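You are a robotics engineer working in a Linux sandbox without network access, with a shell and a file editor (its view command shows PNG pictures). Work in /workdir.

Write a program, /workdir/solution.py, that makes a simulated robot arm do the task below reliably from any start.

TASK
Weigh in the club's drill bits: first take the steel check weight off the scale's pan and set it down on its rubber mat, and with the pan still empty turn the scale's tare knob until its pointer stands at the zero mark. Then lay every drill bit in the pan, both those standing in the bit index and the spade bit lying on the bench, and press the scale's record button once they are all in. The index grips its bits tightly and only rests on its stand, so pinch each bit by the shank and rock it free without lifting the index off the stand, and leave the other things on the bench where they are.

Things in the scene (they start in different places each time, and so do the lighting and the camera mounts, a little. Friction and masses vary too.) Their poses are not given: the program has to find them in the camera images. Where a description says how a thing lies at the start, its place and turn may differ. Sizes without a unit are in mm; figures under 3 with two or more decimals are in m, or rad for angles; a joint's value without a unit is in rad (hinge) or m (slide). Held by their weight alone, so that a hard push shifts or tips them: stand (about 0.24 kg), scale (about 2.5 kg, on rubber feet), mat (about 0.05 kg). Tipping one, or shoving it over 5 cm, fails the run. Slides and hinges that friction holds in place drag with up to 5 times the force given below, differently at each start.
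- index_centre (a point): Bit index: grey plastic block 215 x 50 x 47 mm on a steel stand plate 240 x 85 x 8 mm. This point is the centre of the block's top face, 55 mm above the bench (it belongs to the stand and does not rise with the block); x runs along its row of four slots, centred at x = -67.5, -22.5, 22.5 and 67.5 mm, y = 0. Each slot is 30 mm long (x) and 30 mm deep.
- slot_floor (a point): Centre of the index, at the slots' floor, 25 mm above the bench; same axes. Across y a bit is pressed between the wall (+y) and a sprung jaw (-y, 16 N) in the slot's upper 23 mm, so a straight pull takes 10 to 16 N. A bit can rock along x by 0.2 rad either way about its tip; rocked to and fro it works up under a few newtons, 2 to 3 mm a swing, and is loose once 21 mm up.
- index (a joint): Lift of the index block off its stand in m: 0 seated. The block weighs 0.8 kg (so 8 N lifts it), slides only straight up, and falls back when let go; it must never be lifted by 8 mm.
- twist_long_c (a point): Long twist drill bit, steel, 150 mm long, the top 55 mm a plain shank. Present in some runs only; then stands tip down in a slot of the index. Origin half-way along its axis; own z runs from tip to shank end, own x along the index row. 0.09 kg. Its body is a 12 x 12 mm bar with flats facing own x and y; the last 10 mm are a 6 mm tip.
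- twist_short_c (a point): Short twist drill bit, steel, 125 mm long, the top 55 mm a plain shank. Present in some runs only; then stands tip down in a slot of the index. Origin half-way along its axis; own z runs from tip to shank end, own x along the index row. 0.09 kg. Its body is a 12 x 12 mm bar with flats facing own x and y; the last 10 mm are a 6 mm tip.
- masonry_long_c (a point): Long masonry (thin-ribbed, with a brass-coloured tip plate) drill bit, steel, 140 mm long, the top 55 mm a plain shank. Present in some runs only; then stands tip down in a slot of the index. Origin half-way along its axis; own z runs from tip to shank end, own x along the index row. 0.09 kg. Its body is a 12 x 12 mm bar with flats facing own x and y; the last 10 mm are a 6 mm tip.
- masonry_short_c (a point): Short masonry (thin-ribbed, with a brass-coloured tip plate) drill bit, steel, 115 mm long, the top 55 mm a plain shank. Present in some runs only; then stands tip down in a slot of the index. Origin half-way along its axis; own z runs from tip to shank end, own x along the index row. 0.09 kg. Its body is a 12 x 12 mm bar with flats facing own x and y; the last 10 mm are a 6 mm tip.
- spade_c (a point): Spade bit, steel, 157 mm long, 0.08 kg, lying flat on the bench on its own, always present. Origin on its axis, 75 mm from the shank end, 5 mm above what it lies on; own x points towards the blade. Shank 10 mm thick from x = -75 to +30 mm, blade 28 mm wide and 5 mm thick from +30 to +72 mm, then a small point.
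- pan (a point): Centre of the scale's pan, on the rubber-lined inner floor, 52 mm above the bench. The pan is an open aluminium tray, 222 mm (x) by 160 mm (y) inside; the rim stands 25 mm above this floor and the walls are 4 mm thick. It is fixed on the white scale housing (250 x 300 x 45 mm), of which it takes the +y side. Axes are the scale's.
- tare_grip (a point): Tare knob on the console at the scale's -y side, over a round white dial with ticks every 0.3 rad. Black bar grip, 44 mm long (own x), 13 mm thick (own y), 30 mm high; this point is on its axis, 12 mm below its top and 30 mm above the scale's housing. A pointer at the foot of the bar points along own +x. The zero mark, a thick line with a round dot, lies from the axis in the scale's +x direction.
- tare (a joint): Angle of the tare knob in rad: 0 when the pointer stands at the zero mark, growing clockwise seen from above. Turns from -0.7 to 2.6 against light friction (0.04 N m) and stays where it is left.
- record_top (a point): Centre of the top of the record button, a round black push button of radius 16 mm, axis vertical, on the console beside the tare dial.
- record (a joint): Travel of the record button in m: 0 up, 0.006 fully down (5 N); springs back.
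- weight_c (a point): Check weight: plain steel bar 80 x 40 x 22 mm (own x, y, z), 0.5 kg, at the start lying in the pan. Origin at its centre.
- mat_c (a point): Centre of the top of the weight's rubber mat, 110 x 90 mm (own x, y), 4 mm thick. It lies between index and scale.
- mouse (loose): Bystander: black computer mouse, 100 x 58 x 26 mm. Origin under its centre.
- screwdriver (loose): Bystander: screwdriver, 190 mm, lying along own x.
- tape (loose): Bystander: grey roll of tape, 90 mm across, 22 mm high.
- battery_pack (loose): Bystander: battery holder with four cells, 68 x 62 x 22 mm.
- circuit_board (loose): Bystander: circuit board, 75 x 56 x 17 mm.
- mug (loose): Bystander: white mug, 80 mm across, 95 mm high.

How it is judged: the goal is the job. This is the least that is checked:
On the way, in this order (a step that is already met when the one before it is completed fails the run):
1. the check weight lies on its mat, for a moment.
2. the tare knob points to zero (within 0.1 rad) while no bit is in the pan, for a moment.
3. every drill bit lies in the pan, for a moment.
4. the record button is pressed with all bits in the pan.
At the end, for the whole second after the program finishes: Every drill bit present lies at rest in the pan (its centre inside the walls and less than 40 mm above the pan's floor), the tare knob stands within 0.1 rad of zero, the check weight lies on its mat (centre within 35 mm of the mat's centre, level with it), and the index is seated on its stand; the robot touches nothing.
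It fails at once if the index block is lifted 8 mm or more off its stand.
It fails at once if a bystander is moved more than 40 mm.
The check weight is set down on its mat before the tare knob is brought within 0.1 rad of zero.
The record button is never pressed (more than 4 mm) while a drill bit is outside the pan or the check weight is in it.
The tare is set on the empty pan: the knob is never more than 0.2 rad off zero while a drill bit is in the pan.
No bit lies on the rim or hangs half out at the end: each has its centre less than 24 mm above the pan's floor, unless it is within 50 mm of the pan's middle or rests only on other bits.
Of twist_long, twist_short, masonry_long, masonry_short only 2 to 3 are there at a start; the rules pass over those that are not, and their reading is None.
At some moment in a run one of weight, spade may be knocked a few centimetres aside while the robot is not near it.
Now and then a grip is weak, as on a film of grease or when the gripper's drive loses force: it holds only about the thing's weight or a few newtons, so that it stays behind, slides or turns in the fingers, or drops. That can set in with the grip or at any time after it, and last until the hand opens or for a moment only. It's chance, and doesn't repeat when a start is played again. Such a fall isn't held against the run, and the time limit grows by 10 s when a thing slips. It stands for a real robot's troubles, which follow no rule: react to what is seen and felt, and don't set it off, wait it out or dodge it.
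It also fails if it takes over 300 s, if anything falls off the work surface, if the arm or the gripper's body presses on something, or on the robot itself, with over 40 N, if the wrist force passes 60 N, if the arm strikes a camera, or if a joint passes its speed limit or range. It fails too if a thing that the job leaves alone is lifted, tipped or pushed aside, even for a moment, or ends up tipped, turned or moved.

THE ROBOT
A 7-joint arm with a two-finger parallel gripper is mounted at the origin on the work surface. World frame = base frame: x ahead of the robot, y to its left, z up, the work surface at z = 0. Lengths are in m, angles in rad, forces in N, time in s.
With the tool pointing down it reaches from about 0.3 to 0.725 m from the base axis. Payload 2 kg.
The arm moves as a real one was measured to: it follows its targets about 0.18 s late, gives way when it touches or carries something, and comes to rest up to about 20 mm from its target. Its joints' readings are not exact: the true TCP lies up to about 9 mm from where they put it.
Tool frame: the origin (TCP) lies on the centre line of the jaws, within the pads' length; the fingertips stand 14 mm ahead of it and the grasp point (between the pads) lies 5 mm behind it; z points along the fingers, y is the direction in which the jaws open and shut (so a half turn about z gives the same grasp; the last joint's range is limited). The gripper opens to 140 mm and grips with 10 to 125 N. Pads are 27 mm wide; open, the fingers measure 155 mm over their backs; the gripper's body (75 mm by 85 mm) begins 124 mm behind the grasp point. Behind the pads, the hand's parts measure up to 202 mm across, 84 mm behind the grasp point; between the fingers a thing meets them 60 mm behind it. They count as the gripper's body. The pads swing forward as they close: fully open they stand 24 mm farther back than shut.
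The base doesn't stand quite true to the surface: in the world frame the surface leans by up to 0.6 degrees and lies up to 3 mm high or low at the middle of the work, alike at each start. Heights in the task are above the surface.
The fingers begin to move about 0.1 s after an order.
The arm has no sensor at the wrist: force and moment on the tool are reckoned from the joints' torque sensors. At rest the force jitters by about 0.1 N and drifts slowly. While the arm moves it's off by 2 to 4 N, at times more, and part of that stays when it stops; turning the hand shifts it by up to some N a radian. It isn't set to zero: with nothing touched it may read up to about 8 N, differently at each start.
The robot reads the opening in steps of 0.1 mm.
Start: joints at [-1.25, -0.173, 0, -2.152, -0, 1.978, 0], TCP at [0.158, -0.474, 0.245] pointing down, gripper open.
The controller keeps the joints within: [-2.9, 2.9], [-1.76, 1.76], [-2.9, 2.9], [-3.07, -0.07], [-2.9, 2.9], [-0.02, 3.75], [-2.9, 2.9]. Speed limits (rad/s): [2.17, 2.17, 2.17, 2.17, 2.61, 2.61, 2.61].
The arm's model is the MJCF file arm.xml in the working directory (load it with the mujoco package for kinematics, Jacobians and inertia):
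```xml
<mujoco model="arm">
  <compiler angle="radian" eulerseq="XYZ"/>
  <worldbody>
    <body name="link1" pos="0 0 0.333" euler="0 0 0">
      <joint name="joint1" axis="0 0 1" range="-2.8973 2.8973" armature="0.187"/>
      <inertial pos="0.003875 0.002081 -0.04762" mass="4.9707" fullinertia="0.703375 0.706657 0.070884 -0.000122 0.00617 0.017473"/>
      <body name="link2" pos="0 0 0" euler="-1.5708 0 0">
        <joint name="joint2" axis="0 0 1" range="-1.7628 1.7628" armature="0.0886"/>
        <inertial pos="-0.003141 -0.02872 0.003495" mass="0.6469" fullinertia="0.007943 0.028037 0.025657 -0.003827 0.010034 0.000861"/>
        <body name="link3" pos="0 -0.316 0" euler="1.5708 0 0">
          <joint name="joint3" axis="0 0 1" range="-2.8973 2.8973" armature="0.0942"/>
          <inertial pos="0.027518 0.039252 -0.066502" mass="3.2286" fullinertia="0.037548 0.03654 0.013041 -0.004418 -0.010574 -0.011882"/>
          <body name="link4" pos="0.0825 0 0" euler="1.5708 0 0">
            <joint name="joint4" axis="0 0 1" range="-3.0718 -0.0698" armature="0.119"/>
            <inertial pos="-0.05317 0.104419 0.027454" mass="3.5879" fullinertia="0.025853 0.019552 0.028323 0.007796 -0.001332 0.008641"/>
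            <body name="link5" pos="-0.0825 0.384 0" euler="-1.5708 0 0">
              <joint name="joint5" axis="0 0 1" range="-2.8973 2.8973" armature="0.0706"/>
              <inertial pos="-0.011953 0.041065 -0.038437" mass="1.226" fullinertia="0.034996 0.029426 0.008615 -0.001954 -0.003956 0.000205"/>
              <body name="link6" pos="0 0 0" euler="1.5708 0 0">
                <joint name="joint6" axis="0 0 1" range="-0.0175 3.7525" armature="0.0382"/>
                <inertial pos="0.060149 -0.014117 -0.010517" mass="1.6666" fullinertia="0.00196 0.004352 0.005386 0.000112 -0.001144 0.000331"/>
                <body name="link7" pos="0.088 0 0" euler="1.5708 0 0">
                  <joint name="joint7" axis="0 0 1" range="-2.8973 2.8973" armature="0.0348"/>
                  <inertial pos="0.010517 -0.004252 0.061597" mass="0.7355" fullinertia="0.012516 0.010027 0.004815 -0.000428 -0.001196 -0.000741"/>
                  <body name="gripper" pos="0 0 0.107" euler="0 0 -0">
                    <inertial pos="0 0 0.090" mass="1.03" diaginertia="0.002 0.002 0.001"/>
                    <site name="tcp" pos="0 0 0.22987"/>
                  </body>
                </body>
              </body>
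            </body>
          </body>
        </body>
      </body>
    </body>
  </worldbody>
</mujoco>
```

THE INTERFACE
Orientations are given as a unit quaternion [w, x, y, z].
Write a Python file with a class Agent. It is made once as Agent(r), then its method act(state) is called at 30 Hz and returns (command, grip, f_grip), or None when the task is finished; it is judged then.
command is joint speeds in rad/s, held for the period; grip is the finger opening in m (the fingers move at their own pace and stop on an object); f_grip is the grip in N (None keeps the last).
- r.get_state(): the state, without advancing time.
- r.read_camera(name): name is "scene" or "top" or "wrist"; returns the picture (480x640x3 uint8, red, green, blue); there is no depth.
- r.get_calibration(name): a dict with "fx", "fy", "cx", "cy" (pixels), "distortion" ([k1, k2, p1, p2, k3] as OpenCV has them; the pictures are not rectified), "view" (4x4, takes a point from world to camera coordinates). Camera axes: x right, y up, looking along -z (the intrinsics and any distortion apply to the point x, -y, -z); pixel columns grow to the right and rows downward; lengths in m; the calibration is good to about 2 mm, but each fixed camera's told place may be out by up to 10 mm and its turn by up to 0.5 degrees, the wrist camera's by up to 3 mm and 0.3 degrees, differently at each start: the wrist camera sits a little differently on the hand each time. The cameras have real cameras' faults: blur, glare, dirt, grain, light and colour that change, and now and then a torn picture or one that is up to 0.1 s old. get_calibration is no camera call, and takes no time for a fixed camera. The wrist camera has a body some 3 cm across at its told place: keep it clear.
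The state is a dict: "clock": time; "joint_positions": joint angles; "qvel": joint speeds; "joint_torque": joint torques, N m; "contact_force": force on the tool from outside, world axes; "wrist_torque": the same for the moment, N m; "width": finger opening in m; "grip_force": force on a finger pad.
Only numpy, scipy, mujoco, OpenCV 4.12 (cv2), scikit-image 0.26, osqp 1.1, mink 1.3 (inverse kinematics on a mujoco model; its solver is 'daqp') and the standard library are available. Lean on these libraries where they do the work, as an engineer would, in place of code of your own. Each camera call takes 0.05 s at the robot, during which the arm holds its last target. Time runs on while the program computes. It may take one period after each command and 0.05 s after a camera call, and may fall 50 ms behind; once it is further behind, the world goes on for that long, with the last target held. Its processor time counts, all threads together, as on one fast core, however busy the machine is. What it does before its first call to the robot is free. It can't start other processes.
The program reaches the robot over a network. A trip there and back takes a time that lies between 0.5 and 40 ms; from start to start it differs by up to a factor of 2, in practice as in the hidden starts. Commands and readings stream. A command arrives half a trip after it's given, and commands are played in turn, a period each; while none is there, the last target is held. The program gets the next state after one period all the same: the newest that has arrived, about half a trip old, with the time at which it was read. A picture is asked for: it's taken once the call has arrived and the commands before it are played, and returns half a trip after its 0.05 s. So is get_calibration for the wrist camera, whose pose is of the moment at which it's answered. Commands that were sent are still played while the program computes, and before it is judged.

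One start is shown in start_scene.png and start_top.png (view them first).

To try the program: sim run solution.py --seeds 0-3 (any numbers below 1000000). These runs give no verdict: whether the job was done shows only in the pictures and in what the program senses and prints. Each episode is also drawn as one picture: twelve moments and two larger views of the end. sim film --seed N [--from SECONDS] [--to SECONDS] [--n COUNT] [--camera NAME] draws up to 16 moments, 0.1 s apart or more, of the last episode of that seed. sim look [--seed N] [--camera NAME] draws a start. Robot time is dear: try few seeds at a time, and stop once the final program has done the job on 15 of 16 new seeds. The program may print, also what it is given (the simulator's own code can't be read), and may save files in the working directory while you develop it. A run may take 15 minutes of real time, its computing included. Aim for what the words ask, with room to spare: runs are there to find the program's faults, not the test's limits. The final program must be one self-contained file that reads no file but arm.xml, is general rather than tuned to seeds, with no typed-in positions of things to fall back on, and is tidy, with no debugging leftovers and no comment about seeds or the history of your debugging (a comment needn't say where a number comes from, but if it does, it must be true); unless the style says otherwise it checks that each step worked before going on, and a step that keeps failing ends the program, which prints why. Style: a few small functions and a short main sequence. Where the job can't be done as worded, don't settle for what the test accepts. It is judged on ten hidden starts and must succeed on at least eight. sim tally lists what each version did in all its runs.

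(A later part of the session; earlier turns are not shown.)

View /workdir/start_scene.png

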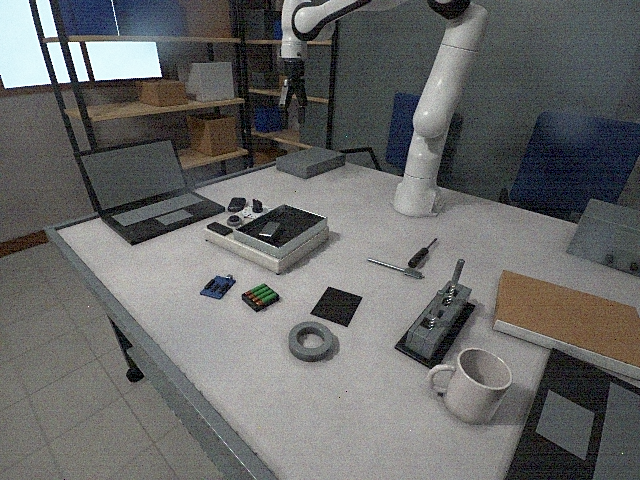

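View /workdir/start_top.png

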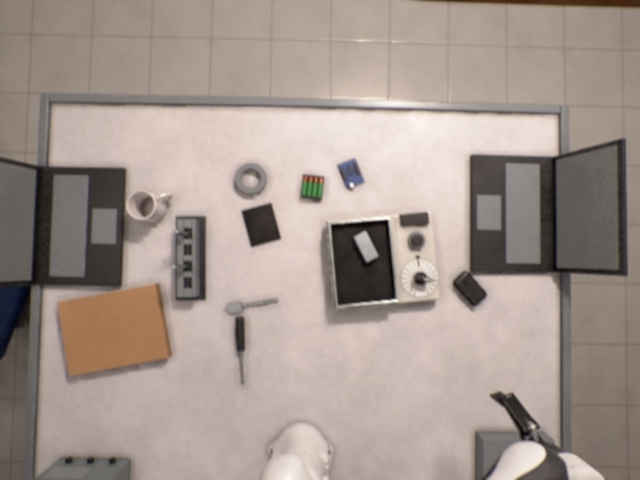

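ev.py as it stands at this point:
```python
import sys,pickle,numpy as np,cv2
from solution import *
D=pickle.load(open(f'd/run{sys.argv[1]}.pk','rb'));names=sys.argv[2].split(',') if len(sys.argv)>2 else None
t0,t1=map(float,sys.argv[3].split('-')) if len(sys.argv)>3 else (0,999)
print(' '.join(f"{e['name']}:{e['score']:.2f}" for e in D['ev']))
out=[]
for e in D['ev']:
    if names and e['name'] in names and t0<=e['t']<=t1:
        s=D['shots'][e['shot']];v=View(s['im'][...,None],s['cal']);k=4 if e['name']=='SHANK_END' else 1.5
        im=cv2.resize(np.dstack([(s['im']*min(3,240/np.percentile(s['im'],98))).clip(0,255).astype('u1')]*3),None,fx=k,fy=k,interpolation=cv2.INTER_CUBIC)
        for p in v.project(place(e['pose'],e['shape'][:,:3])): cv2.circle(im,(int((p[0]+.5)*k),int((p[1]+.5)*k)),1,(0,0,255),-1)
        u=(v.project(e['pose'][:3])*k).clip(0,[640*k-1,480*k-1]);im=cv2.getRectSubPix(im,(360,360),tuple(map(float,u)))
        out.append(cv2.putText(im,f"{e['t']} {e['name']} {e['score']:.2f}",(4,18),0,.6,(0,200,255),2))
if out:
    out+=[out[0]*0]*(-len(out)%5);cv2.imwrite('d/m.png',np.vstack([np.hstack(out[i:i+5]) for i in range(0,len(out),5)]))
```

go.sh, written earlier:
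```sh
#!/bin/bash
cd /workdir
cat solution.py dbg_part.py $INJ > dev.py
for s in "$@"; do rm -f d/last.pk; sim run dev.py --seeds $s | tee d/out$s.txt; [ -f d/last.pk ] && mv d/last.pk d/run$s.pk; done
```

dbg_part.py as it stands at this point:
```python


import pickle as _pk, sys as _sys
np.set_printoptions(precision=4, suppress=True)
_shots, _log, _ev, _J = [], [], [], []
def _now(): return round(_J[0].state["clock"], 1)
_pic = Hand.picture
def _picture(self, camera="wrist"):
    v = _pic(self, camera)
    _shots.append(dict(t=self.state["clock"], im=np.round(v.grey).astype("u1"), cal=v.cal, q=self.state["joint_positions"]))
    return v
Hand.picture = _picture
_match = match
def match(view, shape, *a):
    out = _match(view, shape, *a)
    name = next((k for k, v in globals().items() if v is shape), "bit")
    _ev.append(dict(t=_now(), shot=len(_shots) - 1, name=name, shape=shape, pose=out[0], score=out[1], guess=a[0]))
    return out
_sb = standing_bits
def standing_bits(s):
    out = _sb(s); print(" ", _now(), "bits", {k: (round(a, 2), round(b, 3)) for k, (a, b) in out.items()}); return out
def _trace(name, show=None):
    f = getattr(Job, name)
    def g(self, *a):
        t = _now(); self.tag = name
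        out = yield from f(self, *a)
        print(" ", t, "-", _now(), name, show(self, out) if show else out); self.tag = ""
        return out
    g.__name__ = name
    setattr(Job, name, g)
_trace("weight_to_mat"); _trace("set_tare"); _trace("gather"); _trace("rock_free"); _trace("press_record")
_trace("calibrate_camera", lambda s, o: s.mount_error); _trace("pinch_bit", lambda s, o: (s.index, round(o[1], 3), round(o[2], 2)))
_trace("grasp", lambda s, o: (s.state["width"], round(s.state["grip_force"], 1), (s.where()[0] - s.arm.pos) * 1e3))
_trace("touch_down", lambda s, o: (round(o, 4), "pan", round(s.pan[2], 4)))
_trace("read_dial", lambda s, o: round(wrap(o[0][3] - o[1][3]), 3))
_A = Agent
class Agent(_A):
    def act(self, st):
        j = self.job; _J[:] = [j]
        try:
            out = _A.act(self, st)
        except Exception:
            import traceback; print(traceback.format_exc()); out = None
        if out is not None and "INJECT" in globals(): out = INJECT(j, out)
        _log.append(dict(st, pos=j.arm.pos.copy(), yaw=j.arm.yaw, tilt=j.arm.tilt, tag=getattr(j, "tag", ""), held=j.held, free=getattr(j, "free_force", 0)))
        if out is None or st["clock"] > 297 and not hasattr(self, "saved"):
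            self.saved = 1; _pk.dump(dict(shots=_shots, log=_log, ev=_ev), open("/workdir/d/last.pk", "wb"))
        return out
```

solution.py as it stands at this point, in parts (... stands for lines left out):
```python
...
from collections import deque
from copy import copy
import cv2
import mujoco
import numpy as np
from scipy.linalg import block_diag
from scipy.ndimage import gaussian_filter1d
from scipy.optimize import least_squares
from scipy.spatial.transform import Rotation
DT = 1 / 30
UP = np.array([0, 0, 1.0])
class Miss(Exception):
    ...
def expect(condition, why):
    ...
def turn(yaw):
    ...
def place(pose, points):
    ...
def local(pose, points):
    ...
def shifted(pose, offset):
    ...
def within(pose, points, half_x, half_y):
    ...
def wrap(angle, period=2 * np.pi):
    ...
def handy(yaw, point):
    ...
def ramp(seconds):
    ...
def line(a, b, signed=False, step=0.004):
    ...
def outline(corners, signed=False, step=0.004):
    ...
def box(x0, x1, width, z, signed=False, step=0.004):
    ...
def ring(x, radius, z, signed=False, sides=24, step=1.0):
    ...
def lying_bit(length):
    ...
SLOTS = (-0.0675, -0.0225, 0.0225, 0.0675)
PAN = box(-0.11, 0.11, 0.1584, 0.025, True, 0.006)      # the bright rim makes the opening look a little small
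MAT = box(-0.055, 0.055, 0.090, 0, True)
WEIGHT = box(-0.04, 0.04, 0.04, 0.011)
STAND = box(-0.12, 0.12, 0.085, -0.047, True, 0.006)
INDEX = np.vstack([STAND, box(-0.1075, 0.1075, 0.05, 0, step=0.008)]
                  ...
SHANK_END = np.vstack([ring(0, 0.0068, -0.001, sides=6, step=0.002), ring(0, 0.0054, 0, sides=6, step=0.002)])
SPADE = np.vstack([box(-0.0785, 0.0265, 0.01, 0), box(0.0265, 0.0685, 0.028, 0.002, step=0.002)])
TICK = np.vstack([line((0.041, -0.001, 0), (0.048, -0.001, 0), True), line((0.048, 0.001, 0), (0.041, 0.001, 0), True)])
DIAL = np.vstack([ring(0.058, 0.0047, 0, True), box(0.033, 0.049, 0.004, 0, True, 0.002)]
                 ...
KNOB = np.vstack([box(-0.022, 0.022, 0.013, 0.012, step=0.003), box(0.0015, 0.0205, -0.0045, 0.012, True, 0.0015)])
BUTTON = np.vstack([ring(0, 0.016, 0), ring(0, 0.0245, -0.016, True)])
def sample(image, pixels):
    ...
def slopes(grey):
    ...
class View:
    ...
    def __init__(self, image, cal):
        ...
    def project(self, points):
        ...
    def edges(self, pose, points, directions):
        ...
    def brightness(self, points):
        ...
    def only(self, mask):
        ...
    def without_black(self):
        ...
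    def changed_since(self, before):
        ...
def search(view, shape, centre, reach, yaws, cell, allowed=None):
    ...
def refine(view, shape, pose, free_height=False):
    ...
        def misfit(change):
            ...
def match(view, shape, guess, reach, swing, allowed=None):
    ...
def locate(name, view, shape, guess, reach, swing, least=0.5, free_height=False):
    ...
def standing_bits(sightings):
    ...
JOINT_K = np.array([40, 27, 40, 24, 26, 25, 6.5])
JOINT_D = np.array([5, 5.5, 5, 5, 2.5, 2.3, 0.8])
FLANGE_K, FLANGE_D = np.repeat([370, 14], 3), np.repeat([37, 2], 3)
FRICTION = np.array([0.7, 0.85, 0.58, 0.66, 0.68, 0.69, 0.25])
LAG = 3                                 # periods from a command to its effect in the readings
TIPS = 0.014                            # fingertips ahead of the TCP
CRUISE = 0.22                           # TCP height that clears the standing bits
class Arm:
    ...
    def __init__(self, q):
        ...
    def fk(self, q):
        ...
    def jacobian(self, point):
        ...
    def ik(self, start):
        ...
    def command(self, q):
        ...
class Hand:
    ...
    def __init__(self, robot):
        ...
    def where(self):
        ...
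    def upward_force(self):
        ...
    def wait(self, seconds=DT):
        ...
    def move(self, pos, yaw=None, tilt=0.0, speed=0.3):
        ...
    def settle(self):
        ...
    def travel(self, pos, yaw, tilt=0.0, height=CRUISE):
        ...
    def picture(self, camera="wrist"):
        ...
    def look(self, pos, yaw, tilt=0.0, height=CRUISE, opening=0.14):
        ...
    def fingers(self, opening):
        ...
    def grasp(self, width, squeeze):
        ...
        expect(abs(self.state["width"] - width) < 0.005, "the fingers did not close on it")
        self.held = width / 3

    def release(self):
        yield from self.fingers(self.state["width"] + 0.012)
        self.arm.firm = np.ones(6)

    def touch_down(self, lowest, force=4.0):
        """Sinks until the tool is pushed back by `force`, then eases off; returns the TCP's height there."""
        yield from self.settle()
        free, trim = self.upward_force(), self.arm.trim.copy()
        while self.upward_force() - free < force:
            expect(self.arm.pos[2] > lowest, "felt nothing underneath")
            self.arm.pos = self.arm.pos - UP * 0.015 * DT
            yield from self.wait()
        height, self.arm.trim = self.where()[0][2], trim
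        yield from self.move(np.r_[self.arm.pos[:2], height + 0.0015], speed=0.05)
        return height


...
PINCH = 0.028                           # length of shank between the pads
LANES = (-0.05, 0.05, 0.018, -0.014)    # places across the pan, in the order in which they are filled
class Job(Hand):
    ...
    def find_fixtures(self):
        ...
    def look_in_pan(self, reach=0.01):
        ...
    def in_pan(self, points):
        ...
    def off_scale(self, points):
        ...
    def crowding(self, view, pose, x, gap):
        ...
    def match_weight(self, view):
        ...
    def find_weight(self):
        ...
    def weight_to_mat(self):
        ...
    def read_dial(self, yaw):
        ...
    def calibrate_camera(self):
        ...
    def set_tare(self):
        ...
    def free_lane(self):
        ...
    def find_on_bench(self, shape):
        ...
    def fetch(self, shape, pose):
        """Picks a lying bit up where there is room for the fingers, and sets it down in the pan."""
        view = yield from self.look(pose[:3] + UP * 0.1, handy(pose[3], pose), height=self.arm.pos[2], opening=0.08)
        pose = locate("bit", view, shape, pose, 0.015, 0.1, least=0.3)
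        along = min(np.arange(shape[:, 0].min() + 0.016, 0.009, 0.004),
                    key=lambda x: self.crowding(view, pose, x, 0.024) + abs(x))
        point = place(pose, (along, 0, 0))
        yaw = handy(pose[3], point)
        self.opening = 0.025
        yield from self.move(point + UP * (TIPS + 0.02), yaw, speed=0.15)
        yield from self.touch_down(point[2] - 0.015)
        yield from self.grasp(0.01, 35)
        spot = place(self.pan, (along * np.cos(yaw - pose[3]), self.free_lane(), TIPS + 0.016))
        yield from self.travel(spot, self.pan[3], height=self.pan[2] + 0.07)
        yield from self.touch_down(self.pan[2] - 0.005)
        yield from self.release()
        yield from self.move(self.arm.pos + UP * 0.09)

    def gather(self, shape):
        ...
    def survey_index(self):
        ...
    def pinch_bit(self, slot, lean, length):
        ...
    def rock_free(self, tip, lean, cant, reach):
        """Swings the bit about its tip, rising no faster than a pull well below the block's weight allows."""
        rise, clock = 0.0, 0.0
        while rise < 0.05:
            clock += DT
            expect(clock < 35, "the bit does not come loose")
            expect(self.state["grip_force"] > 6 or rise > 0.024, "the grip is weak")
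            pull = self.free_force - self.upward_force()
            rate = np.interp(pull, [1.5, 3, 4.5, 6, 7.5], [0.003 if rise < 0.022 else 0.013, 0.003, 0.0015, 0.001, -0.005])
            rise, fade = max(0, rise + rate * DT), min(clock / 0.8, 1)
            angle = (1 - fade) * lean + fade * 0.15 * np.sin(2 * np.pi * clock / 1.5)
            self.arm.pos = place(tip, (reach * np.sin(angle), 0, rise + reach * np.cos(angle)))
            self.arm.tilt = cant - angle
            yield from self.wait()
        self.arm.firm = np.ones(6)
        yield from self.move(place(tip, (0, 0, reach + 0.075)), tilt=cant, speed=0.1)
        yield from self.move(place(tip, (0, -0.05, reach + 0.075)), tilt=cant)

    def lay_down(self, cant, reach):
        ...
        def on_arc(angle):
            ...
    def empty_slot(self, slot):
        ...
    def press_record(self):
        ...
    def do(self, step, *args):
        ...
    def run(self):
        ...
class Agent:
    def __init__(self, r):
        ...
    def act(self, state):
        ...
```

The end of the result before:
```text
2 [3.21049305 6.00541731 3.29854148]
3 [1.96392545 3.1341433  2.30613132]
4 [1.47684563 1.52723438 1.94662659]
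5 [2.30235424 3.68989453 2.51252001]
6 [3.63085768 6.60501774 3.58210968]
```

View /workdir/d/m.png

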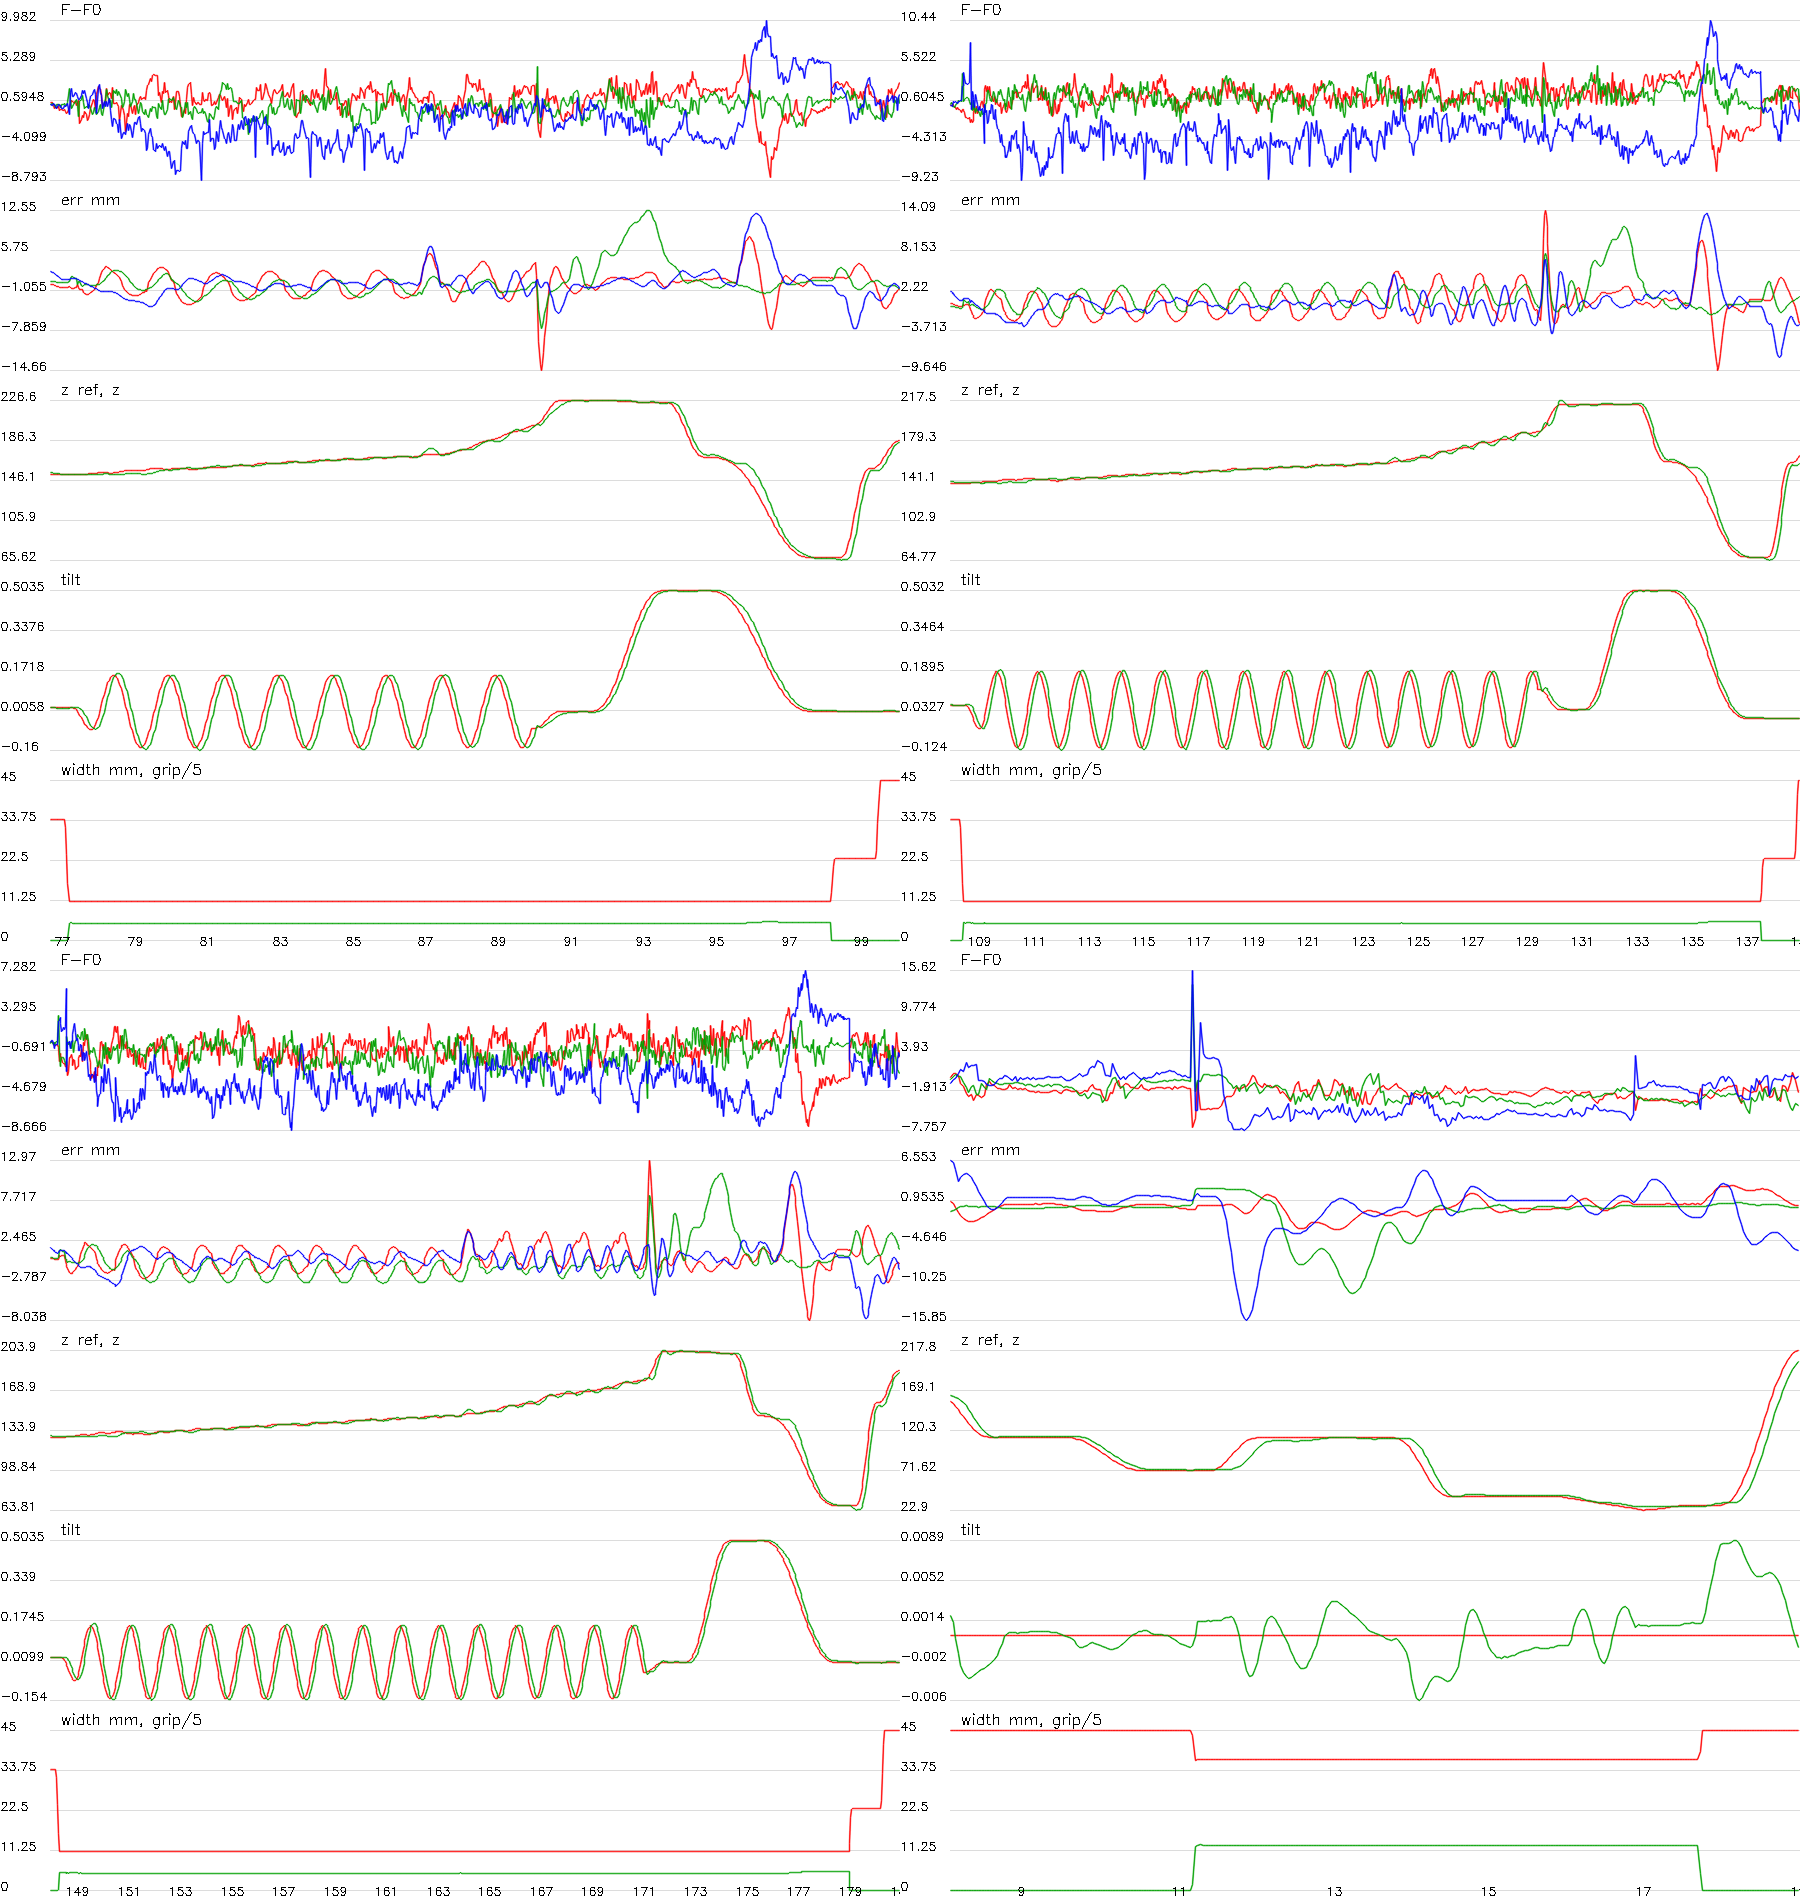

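```bash
cd /workdir; sed -i 's/^LAG = 3/LAG = 4/' solution.py; python - <<'E'
s=open('solution.py').read()
a=s.index('        rise, clock = 0.0, 0.0');b=s.index('        self.arm.firm = np.ones(6)\n        yield from self.move(place(tip, (0, 0, reach')
s=s[:a]+'''        rise, angle = 0.0, lean
        for end in [0.15, -0.15] * 22:
            for angle in angle + (end - angle) * (1 - np.cos(np.linspace(0, np.pi, 23)[1:])) / 2:
                expect(self.state["grip_force"] > 6 or rise > 0.024, "the grip is weak")
                pull = self.free_force - self.upward_force()
                fastest = 0.0028 if rise < 0.022 else 0.012
                rise = max(0, rise + DT * np.interp(pull, [3, 4.2, 7, 8], [fastest, 0.0028, 0.001, -0.005]))
                self.arm.pos = place(tip, (reach * np.sin(angle), 0, rise + reach * np.cos(angle)))
                self.arm.tilt = cant - angle
                yield from self.wait()
            if rise > 0.046:
                break
        expect(rise > 0.046, "the bit does not come loose")
'''+s[b:]
s=s.replace('''def touch_down(self, lowest, force=4.0):
        """Sinks until the tool is pushed back by `force`, then eases off; returns the TCP's height there."""''','''def touch_down(self, lowest, force=4.0, clear=0.0):
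        """Sinks until pushed back by `force`, then rests `clear` above that; returns the TCP's height there."""''').replace("height + 0.0015], speed","height + clear], speed").replace("self.touch_down(point[2] - 0.015)","self.touch_down(point[2] - 0.015, clear=0.0015)")
open('solution.py','w').write(s)
s=open('dbg_part.py').read().replace("def g(self, *a):","def g(self, *a, **k):").replace("f(self, *a)\n","f(self, *a, **k)\n")
open('dbg_part.py','w').write(s)
E
./go.sh 23 13 5 | grep -v read_dial; for s in 23 13 5; do python ev.py $s; done; ls pics
```

```text
seed 23: ran (152.76 s, 6.32 s of it while the program computed)
  peaks (forces smoothed over 0.04 s; joint_speed as a share of its limit): {'wrist_N': 13.09, 'joint_speed': 0.66}
  printed:
      11.7 - 12.0 grasp (0.036366, 62.0, array([0.8362, 1.6437, 1.8739]))
      15.9 - 17.6 touch_down (np.float64(0.0294), 'pan', np.float64(0.0534))
      4.5 - 19.2 weight_to_mat None
      19.2 - 19.9 weight_to_mat True
      19.9 - 27.7 calibrate_camera [-0.0009  0.0009  0.    ]
      31.2 - 31.6 grasp (0.011058, 32.9, array([1.5437, 0.7243, 1.1388]))
      27.7 - 34.9 set_tare None
      34.9 - 36.3 set_tare True
      50.7 - 53.4 touch_down (np.float64(0.013), 'pan', np.float64(0.0533))
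      53.4 - 53.7 grasp (0.007638000000000001, 36.4, array([ 0.9253,  0.3108, -0.3661]))
      57.9 - 60.1 touch_down (np.float64(0.065), 'pan', np.float64(0.0533))
      36.3 - 61.4 gather None
      61.4 - 62.8 gather True
      69.7 bits {0.0225: (0.01, 0.142), 0.0675: (0.0, 0.126)}
      76.4 - 76.8 grasp (0.010830000000000001, 22.6, array([-0.4992,  1.2807,  1.0963]))
      69.7 - 76.8 pinch_bit (array([0.4826, 0.2795, 0.057 , 0.3337]), np.float64(-0.011), np.float64(0.0))
      76.8 - 90.2 rock_free None
      97.6 - 99.6 gather True
      106.4 - 106.7 grasp (0.010830000000000001, 24.0, array([-0.3664,  0.7057,  1.0131]))
      99.6 - 106.7 pinch_bit (array([0.4825, 0.279 , 0.0564, 0.3416]), np.float64(-0.011), np.float64(0.01))
      106.7 - 120.8 rock_free None
      128.2 - 129.5 gather True
      136.4 bits {}
      142.8 - 145.7 touch_down (np.float64(0.072), 'pan', np.float64(0.0536))
      136.4 - 146.6 press_record True
      146.6 - 150.3 weight_to_mat True
    The weigh-in is done.
seed 23 drawn, picture: /workdir/pics/film_14_23.png
1 run
seed 13: ran (170.14 s, 7.46 s of it while the program computed)
  peaks (forces smoothed over 0.04 s; joint_speed as a share of its limit): {'wrist_N': 21.9, 'joint_speed': 0.68}
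  printed:
      12.3 - 12.6 grasp (0.036366, 62.3, array([0.9018, 1.9247, 1.8116]))
      16.4 - 18.2 touch_down (np.float64(0.0293), 'pan', np.float64(0.053))
      4.6 - 19.8 weight_to_mat None
      19.8 - 20.5 weight_to_mat True
      20.5 - 28.5 calibrate_camera [0.0012 0.0022 0.    ]
      31.8 - 32.2 grasp (0.011172000000000001, 32.8, array([1.7055, 0.6495, 1.2009]))
      28.5 - 35.7 set_tare None
      35.7 - 36.4 set_tare True
      52.4 - 55.2 touch_down (np.float64(0.0132), 'pan', np.float64(0.053))
      55.2 - 55.6 grasp (0.007638000000000001, 36.3, array([ 0.8103,  0.5778, -0.4634]))
      60.8 - 62.9 touch_down (np.float64(0.0641), 'pan', np.float64(0.053))
      36.4 - 64.1 gather None
      64.1 - 65.6 gather True
      71.6 bits {-0.0225: (0.0, 0.142), 0.0225: (0.0, 0.126)}
      78.6 - 78.9 grasp (0.010944, 23.2, array([0.1357, 1.5648, 0.8783]))
      71.6 - 78.9 pinch_bit (array([ 0.6304,  0.3127,  0.0556, -0.1849]), np.float64(-0.023), np.float64(0.13))
      78.9 - 92.3 rock_free None
      99.7 - 101.2 gather True
      108.6 - 109.0 grasp (0.010944, 23.7, array([0.0418, 1.4887, 1.318 ]))
      101.2 - 109.0 pinch_bit (array([ 0.6331,  0.3121,  0.0549, -0.1934]), np.float64(-0.015), np.float64(0.2))
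      109.0 - 121.6 rock_free None
      128.9 - 130.4 gather True
      135.6 bits {}
      141.6 - 144.8 touch_down (np.float64(0.0717), 'pan', np.float64(0.0528))
      135.6 - 145.7 press_record True
      158.3 - 158.7 grasp (0.07660800000000001, 64.1, array([ 0.0801, -0.2592,  1.4272]))
      160.9 - 162.9 touch_down (np.float64(0.0292), 'pan', np.float64(0.0528))
      145.7 - 164.5 weight_to_mat None
      164.5 - 167.9 weight_to_mat True
    The weigh-in is done.
seed 13 drawn, picture: /workdir/pics/film_15_13.png
1 run
seed 5: ran (163.12 s, 5.56 s of it while the program computed)
  peaks (forces smoothed over 0.04 s; joint_speed as a share of its limit): {'wrist_N': 13.38, 'joint_speed': 0.67}
  printed:
      11.4 - 11.8 grasp (0.036594, 62.8, array([0.188 , 1.9046, 1.4181]))
      15.9 - 17.6 touch_down (np.float64(0.0253), 'pan', np.float64(0.0497))
      4.0 - 19.2 weight_to_mat None
      19.2 - 19.6 weight_to_mat True
      19.6 - 27.8 calibrate_camera [0.003  0.0011 0.    ]
      31.9 - 32.3 grasp (0.011286000000000001, 32.4, array([1.547 , 1.4206, 1.0158]))
      27.8 - 35.5 set_tare None
      35.5 - 36.1 set_tare True
      51.1 - 53.9 touch_down (np.float64(0.0139), 'pan', np.float64(0.0496))
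      53.9 - 54.2 grasp (0.007524, 36.7, array([-0.5511,  0.1968, -0.3888]))
      59.0 - 60.8 touch_down (np.float64(0.0643), 'pan', np.float64(0.0496))
      36.1 - 62.0 gather None
      62.0 - 63.5 gather True
      69.1 bits {-0.0675: (0.02, 0.118), 0.0225: (0.01, 0.126)}
      76.2 - 76.6 grasp (0.010944, 23.8, array([-0.1496,  0.4495,  0.9688]))
      69.1 - 76.6 pinch_bit (array([0.4455, 0.2874, 0.0518, 0.392 ]), np.float64(-0.007), np.float64(0.0))
      76.6 - 88.5 rock_free None
      96.2 - 97.8 gather True
      105.6 - 106.0 grasp (0.010830000000000001, 23.8, array([0.0333, 0.7842, 1.0604]))
      97.8 - 106.0 pinch_bit (array([0.4438, 0.2842, 0.053 , 0.3883]), np.float64(-0.013), np.float64(0.0))
    106 s, empty_slot: the grip is weak
      113.3 bits {-0.0675: (0.02, 0.118)}
      120.7 - 121.0 grasp (0.010830000000000001, 23.9, array([0.0421, 0.765 , 1.0592]))
      113.3 - 121.0 pinch_bit (array([0.4442, 0.2826, 0.0524, 0.4002]), np.float64(-0.008), np.float64(0.0))
      121.0 - 132.9 rock_free None
      140.5 - 142.0 gather True
      147.4 bits {}
      153.6 - 156.6 touch_down (np.float64(0.0713), 'pan', np.float64(0.0495))
      147.4 - 157.4 press_record True
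      157.4 - 161.3 weight_to_mat True
    The weigh-in is done.
seed 5 drawn, picture: /workdir/pics/film_16_5.png
1 run
PAN:0.99 DIAL:0.90 PAN:0.99 WEIGHT:0.56 WEIGHT:0.91 WEIGHT:0.89 MAT:0.99 WEIGHT:0.92 WEIGHT:0.46 DIAL:0.96 KNOB:0.76 DIAL:0.89 KNOB:0.77 DIAL:0.87 KNOB:0.75 DIAL:0.94 KNOB:0.73 PAN:0.99 SPADE:0.00 WEIGHT:0.61 WEIGHT:0.48 SPADE:0.59 WEIGHT:0.92 WEIGHT:0.46 SPADE:0.54 SPADE:0.61 PAN:0.99 SPADE:0.81 INDEX:0.76 INDEX:0.77 INDEX:0.92 SHANK_END:0.70 PAN:0.99 bit:0.80 INDEX:0.95 SHANK_END:0.63 PAN:0.99 bit:0.80 INDEX:0.81 INDEX:0.81 BUTTON:0.80 MAT:0.98 WEIGHT:0.92 WEIGHT:0.55
PAN:0.97 DIAL:0.96 PAN:0.99 WEIGHT:0.57 WEIGHT:0.87 WEIGHT:0.90 MAT:0.99 WEIGHT:0.92 WEIGHT:0.44 DIAL:0.96 KNOB:0.79 DIAL:0.95 KNOB:0.83 DIAL:0.88 KNOB:0.83 DIAL:0.89 KNOB:0.72 PAN:0.99 SPADE:0.00 WEIGHT:0.91 WEIGHT:0.49 SPADE:0.76 WEIGHT:0.91 WEIGHT:0.44 SPADE:0.33 SPADE:0.78 PAN:1.00 SPADE:0.81 INDEX:0.71 INDEX:0.72 INDEX:0.87 SHANK_END:0.54 PAN:0.99 bit:0.85 INDEX:0.87 SHANK_END:0.49 PAN:0.99 bit:0.82 INDEX:0.79 INDEX:0.77 BUTTON:0.82 MAT:0.98 WEIGHT:0.74 WEIGHT:0.56 WEIGHT:0.80 MAT:0.99 WEIGHT:0.92 WEIGHT:0.58
PAN:1.00 DIAL:0.91 PAN:1.00 WEIGHT:0.65 WEIGHT:0.89 WEIGHT:0.89 MAT:0.99 WEIGHT:0.92 WEIGHT:0.51 DIAL:0.93 KNOB:0.78 DIAL:0.96 KNOB:0.79 DIAL:0.95 KNOB:0.79 DIAL:0.92 KNOB:0.74 PAN:0.99 SPADE:0.00 WEIGHT:0.67 WEIGHT:0.52 SPADE:0.65 WEIGHT:0.93 WEIGHT:0.53 SPADE:0.77 SPADE:0.75 PAN:1.00 SPADE:0.85 INDEX:0.80 INDEX:0.78 INDEX:0.92 SHANK_END:0.51 PAN:0.99 bit:0.80 INDEX:0.94 SHANK_END:0.41 INDEX:0.83 INDEX:0.83 INDEX:0.94 SHANK_END:0.51 PAN:0.99 bit:0.85 INDEX:0.88 INDEX:0.86 BUTTON:0.82 MAT:0.99 WEIGHT:0.92 WEIGHT:0.55
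film_10_23.png
film_11_33.png
film_12_0.png
film_13_0.png
film_14_23.png
film_15_13.png
film_16_5.png
film_3_0.png
film_4_1.png
film_5_4.png
film_6_5.png
film_7_9.png
film_8_11.png
film_9_13.png
look_1.png
look_2.png
look_3.png
look_4.png
look_5.png
look_6.png
```

View /workdir/pics/film_15_13.png

```bash
cd /workdir; sim tally | tail -3; for s in 23 13 5; do python ev.py $s WEIGHT >/dev/null; cp d/m.png d/w$s.png; done; python -c "
import cv2,numpy as np
cv2.imwrite('d/m.png',cv2.resize(np.vstack([cv2.imread(f'd/w{s}.png') for s in (23,13,5)]),None,fx=.6,fy=.6,interpolation=cv2.INTER_AREA))"
```

View /workdir/d/m.png

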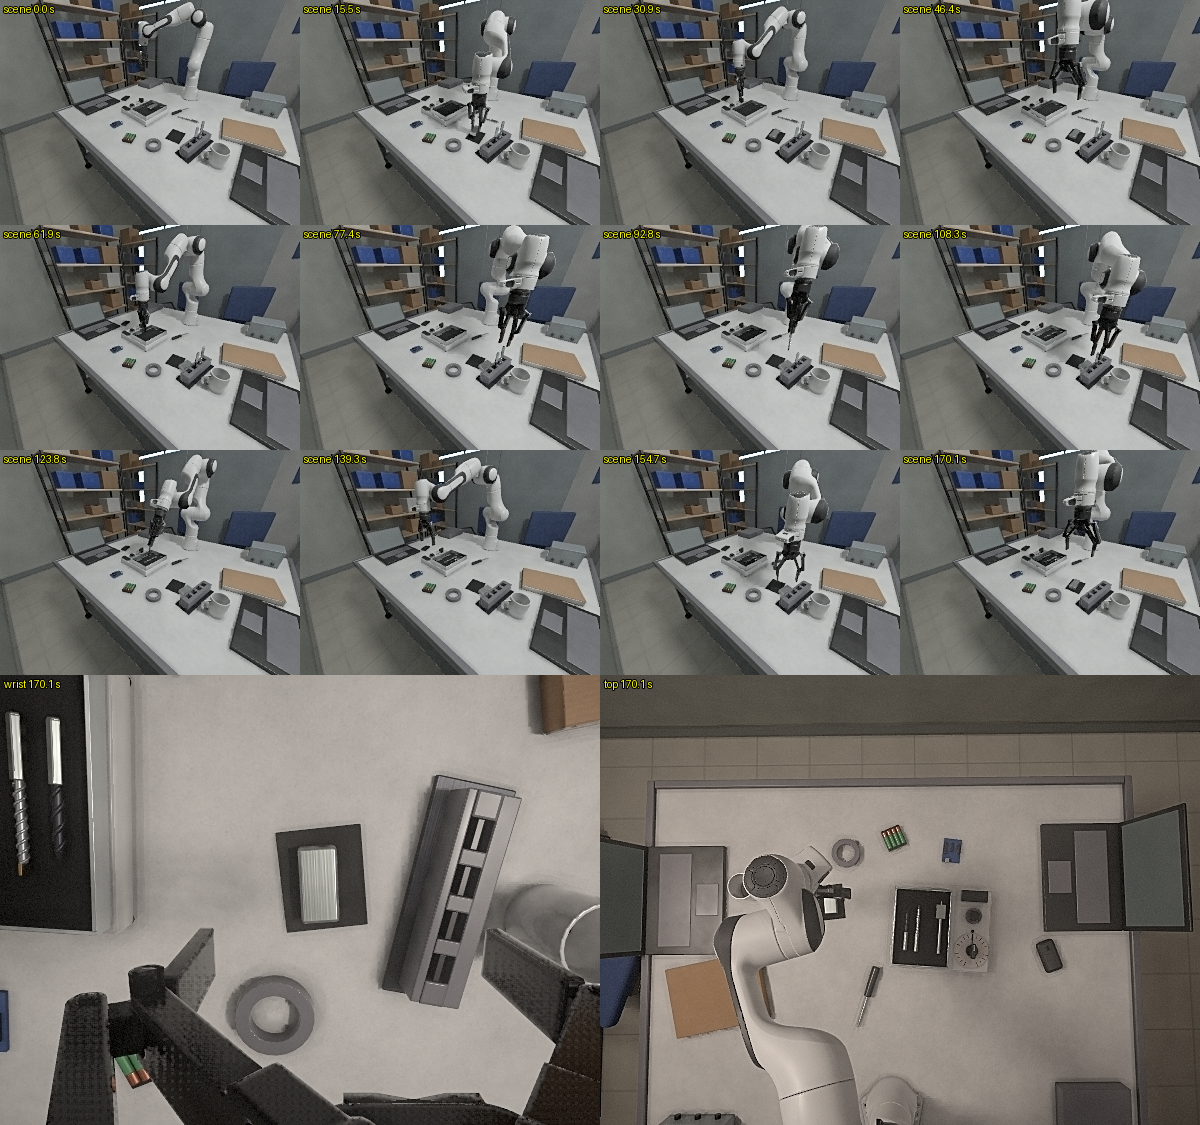

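```text
version 5, dev.py: 1 runs, on seeds 0; peak wrist force 18 N, highest fall 0 mm, largest shift of a thing to be left alone 0 mm
version 6, dev.py: 3 runs, on seeds 5,13,23; peak wrist force 22 N, highest fall 0 mm, largest shift of a thing to be left alone 7 mm
The program as it stands hasn't run.
```

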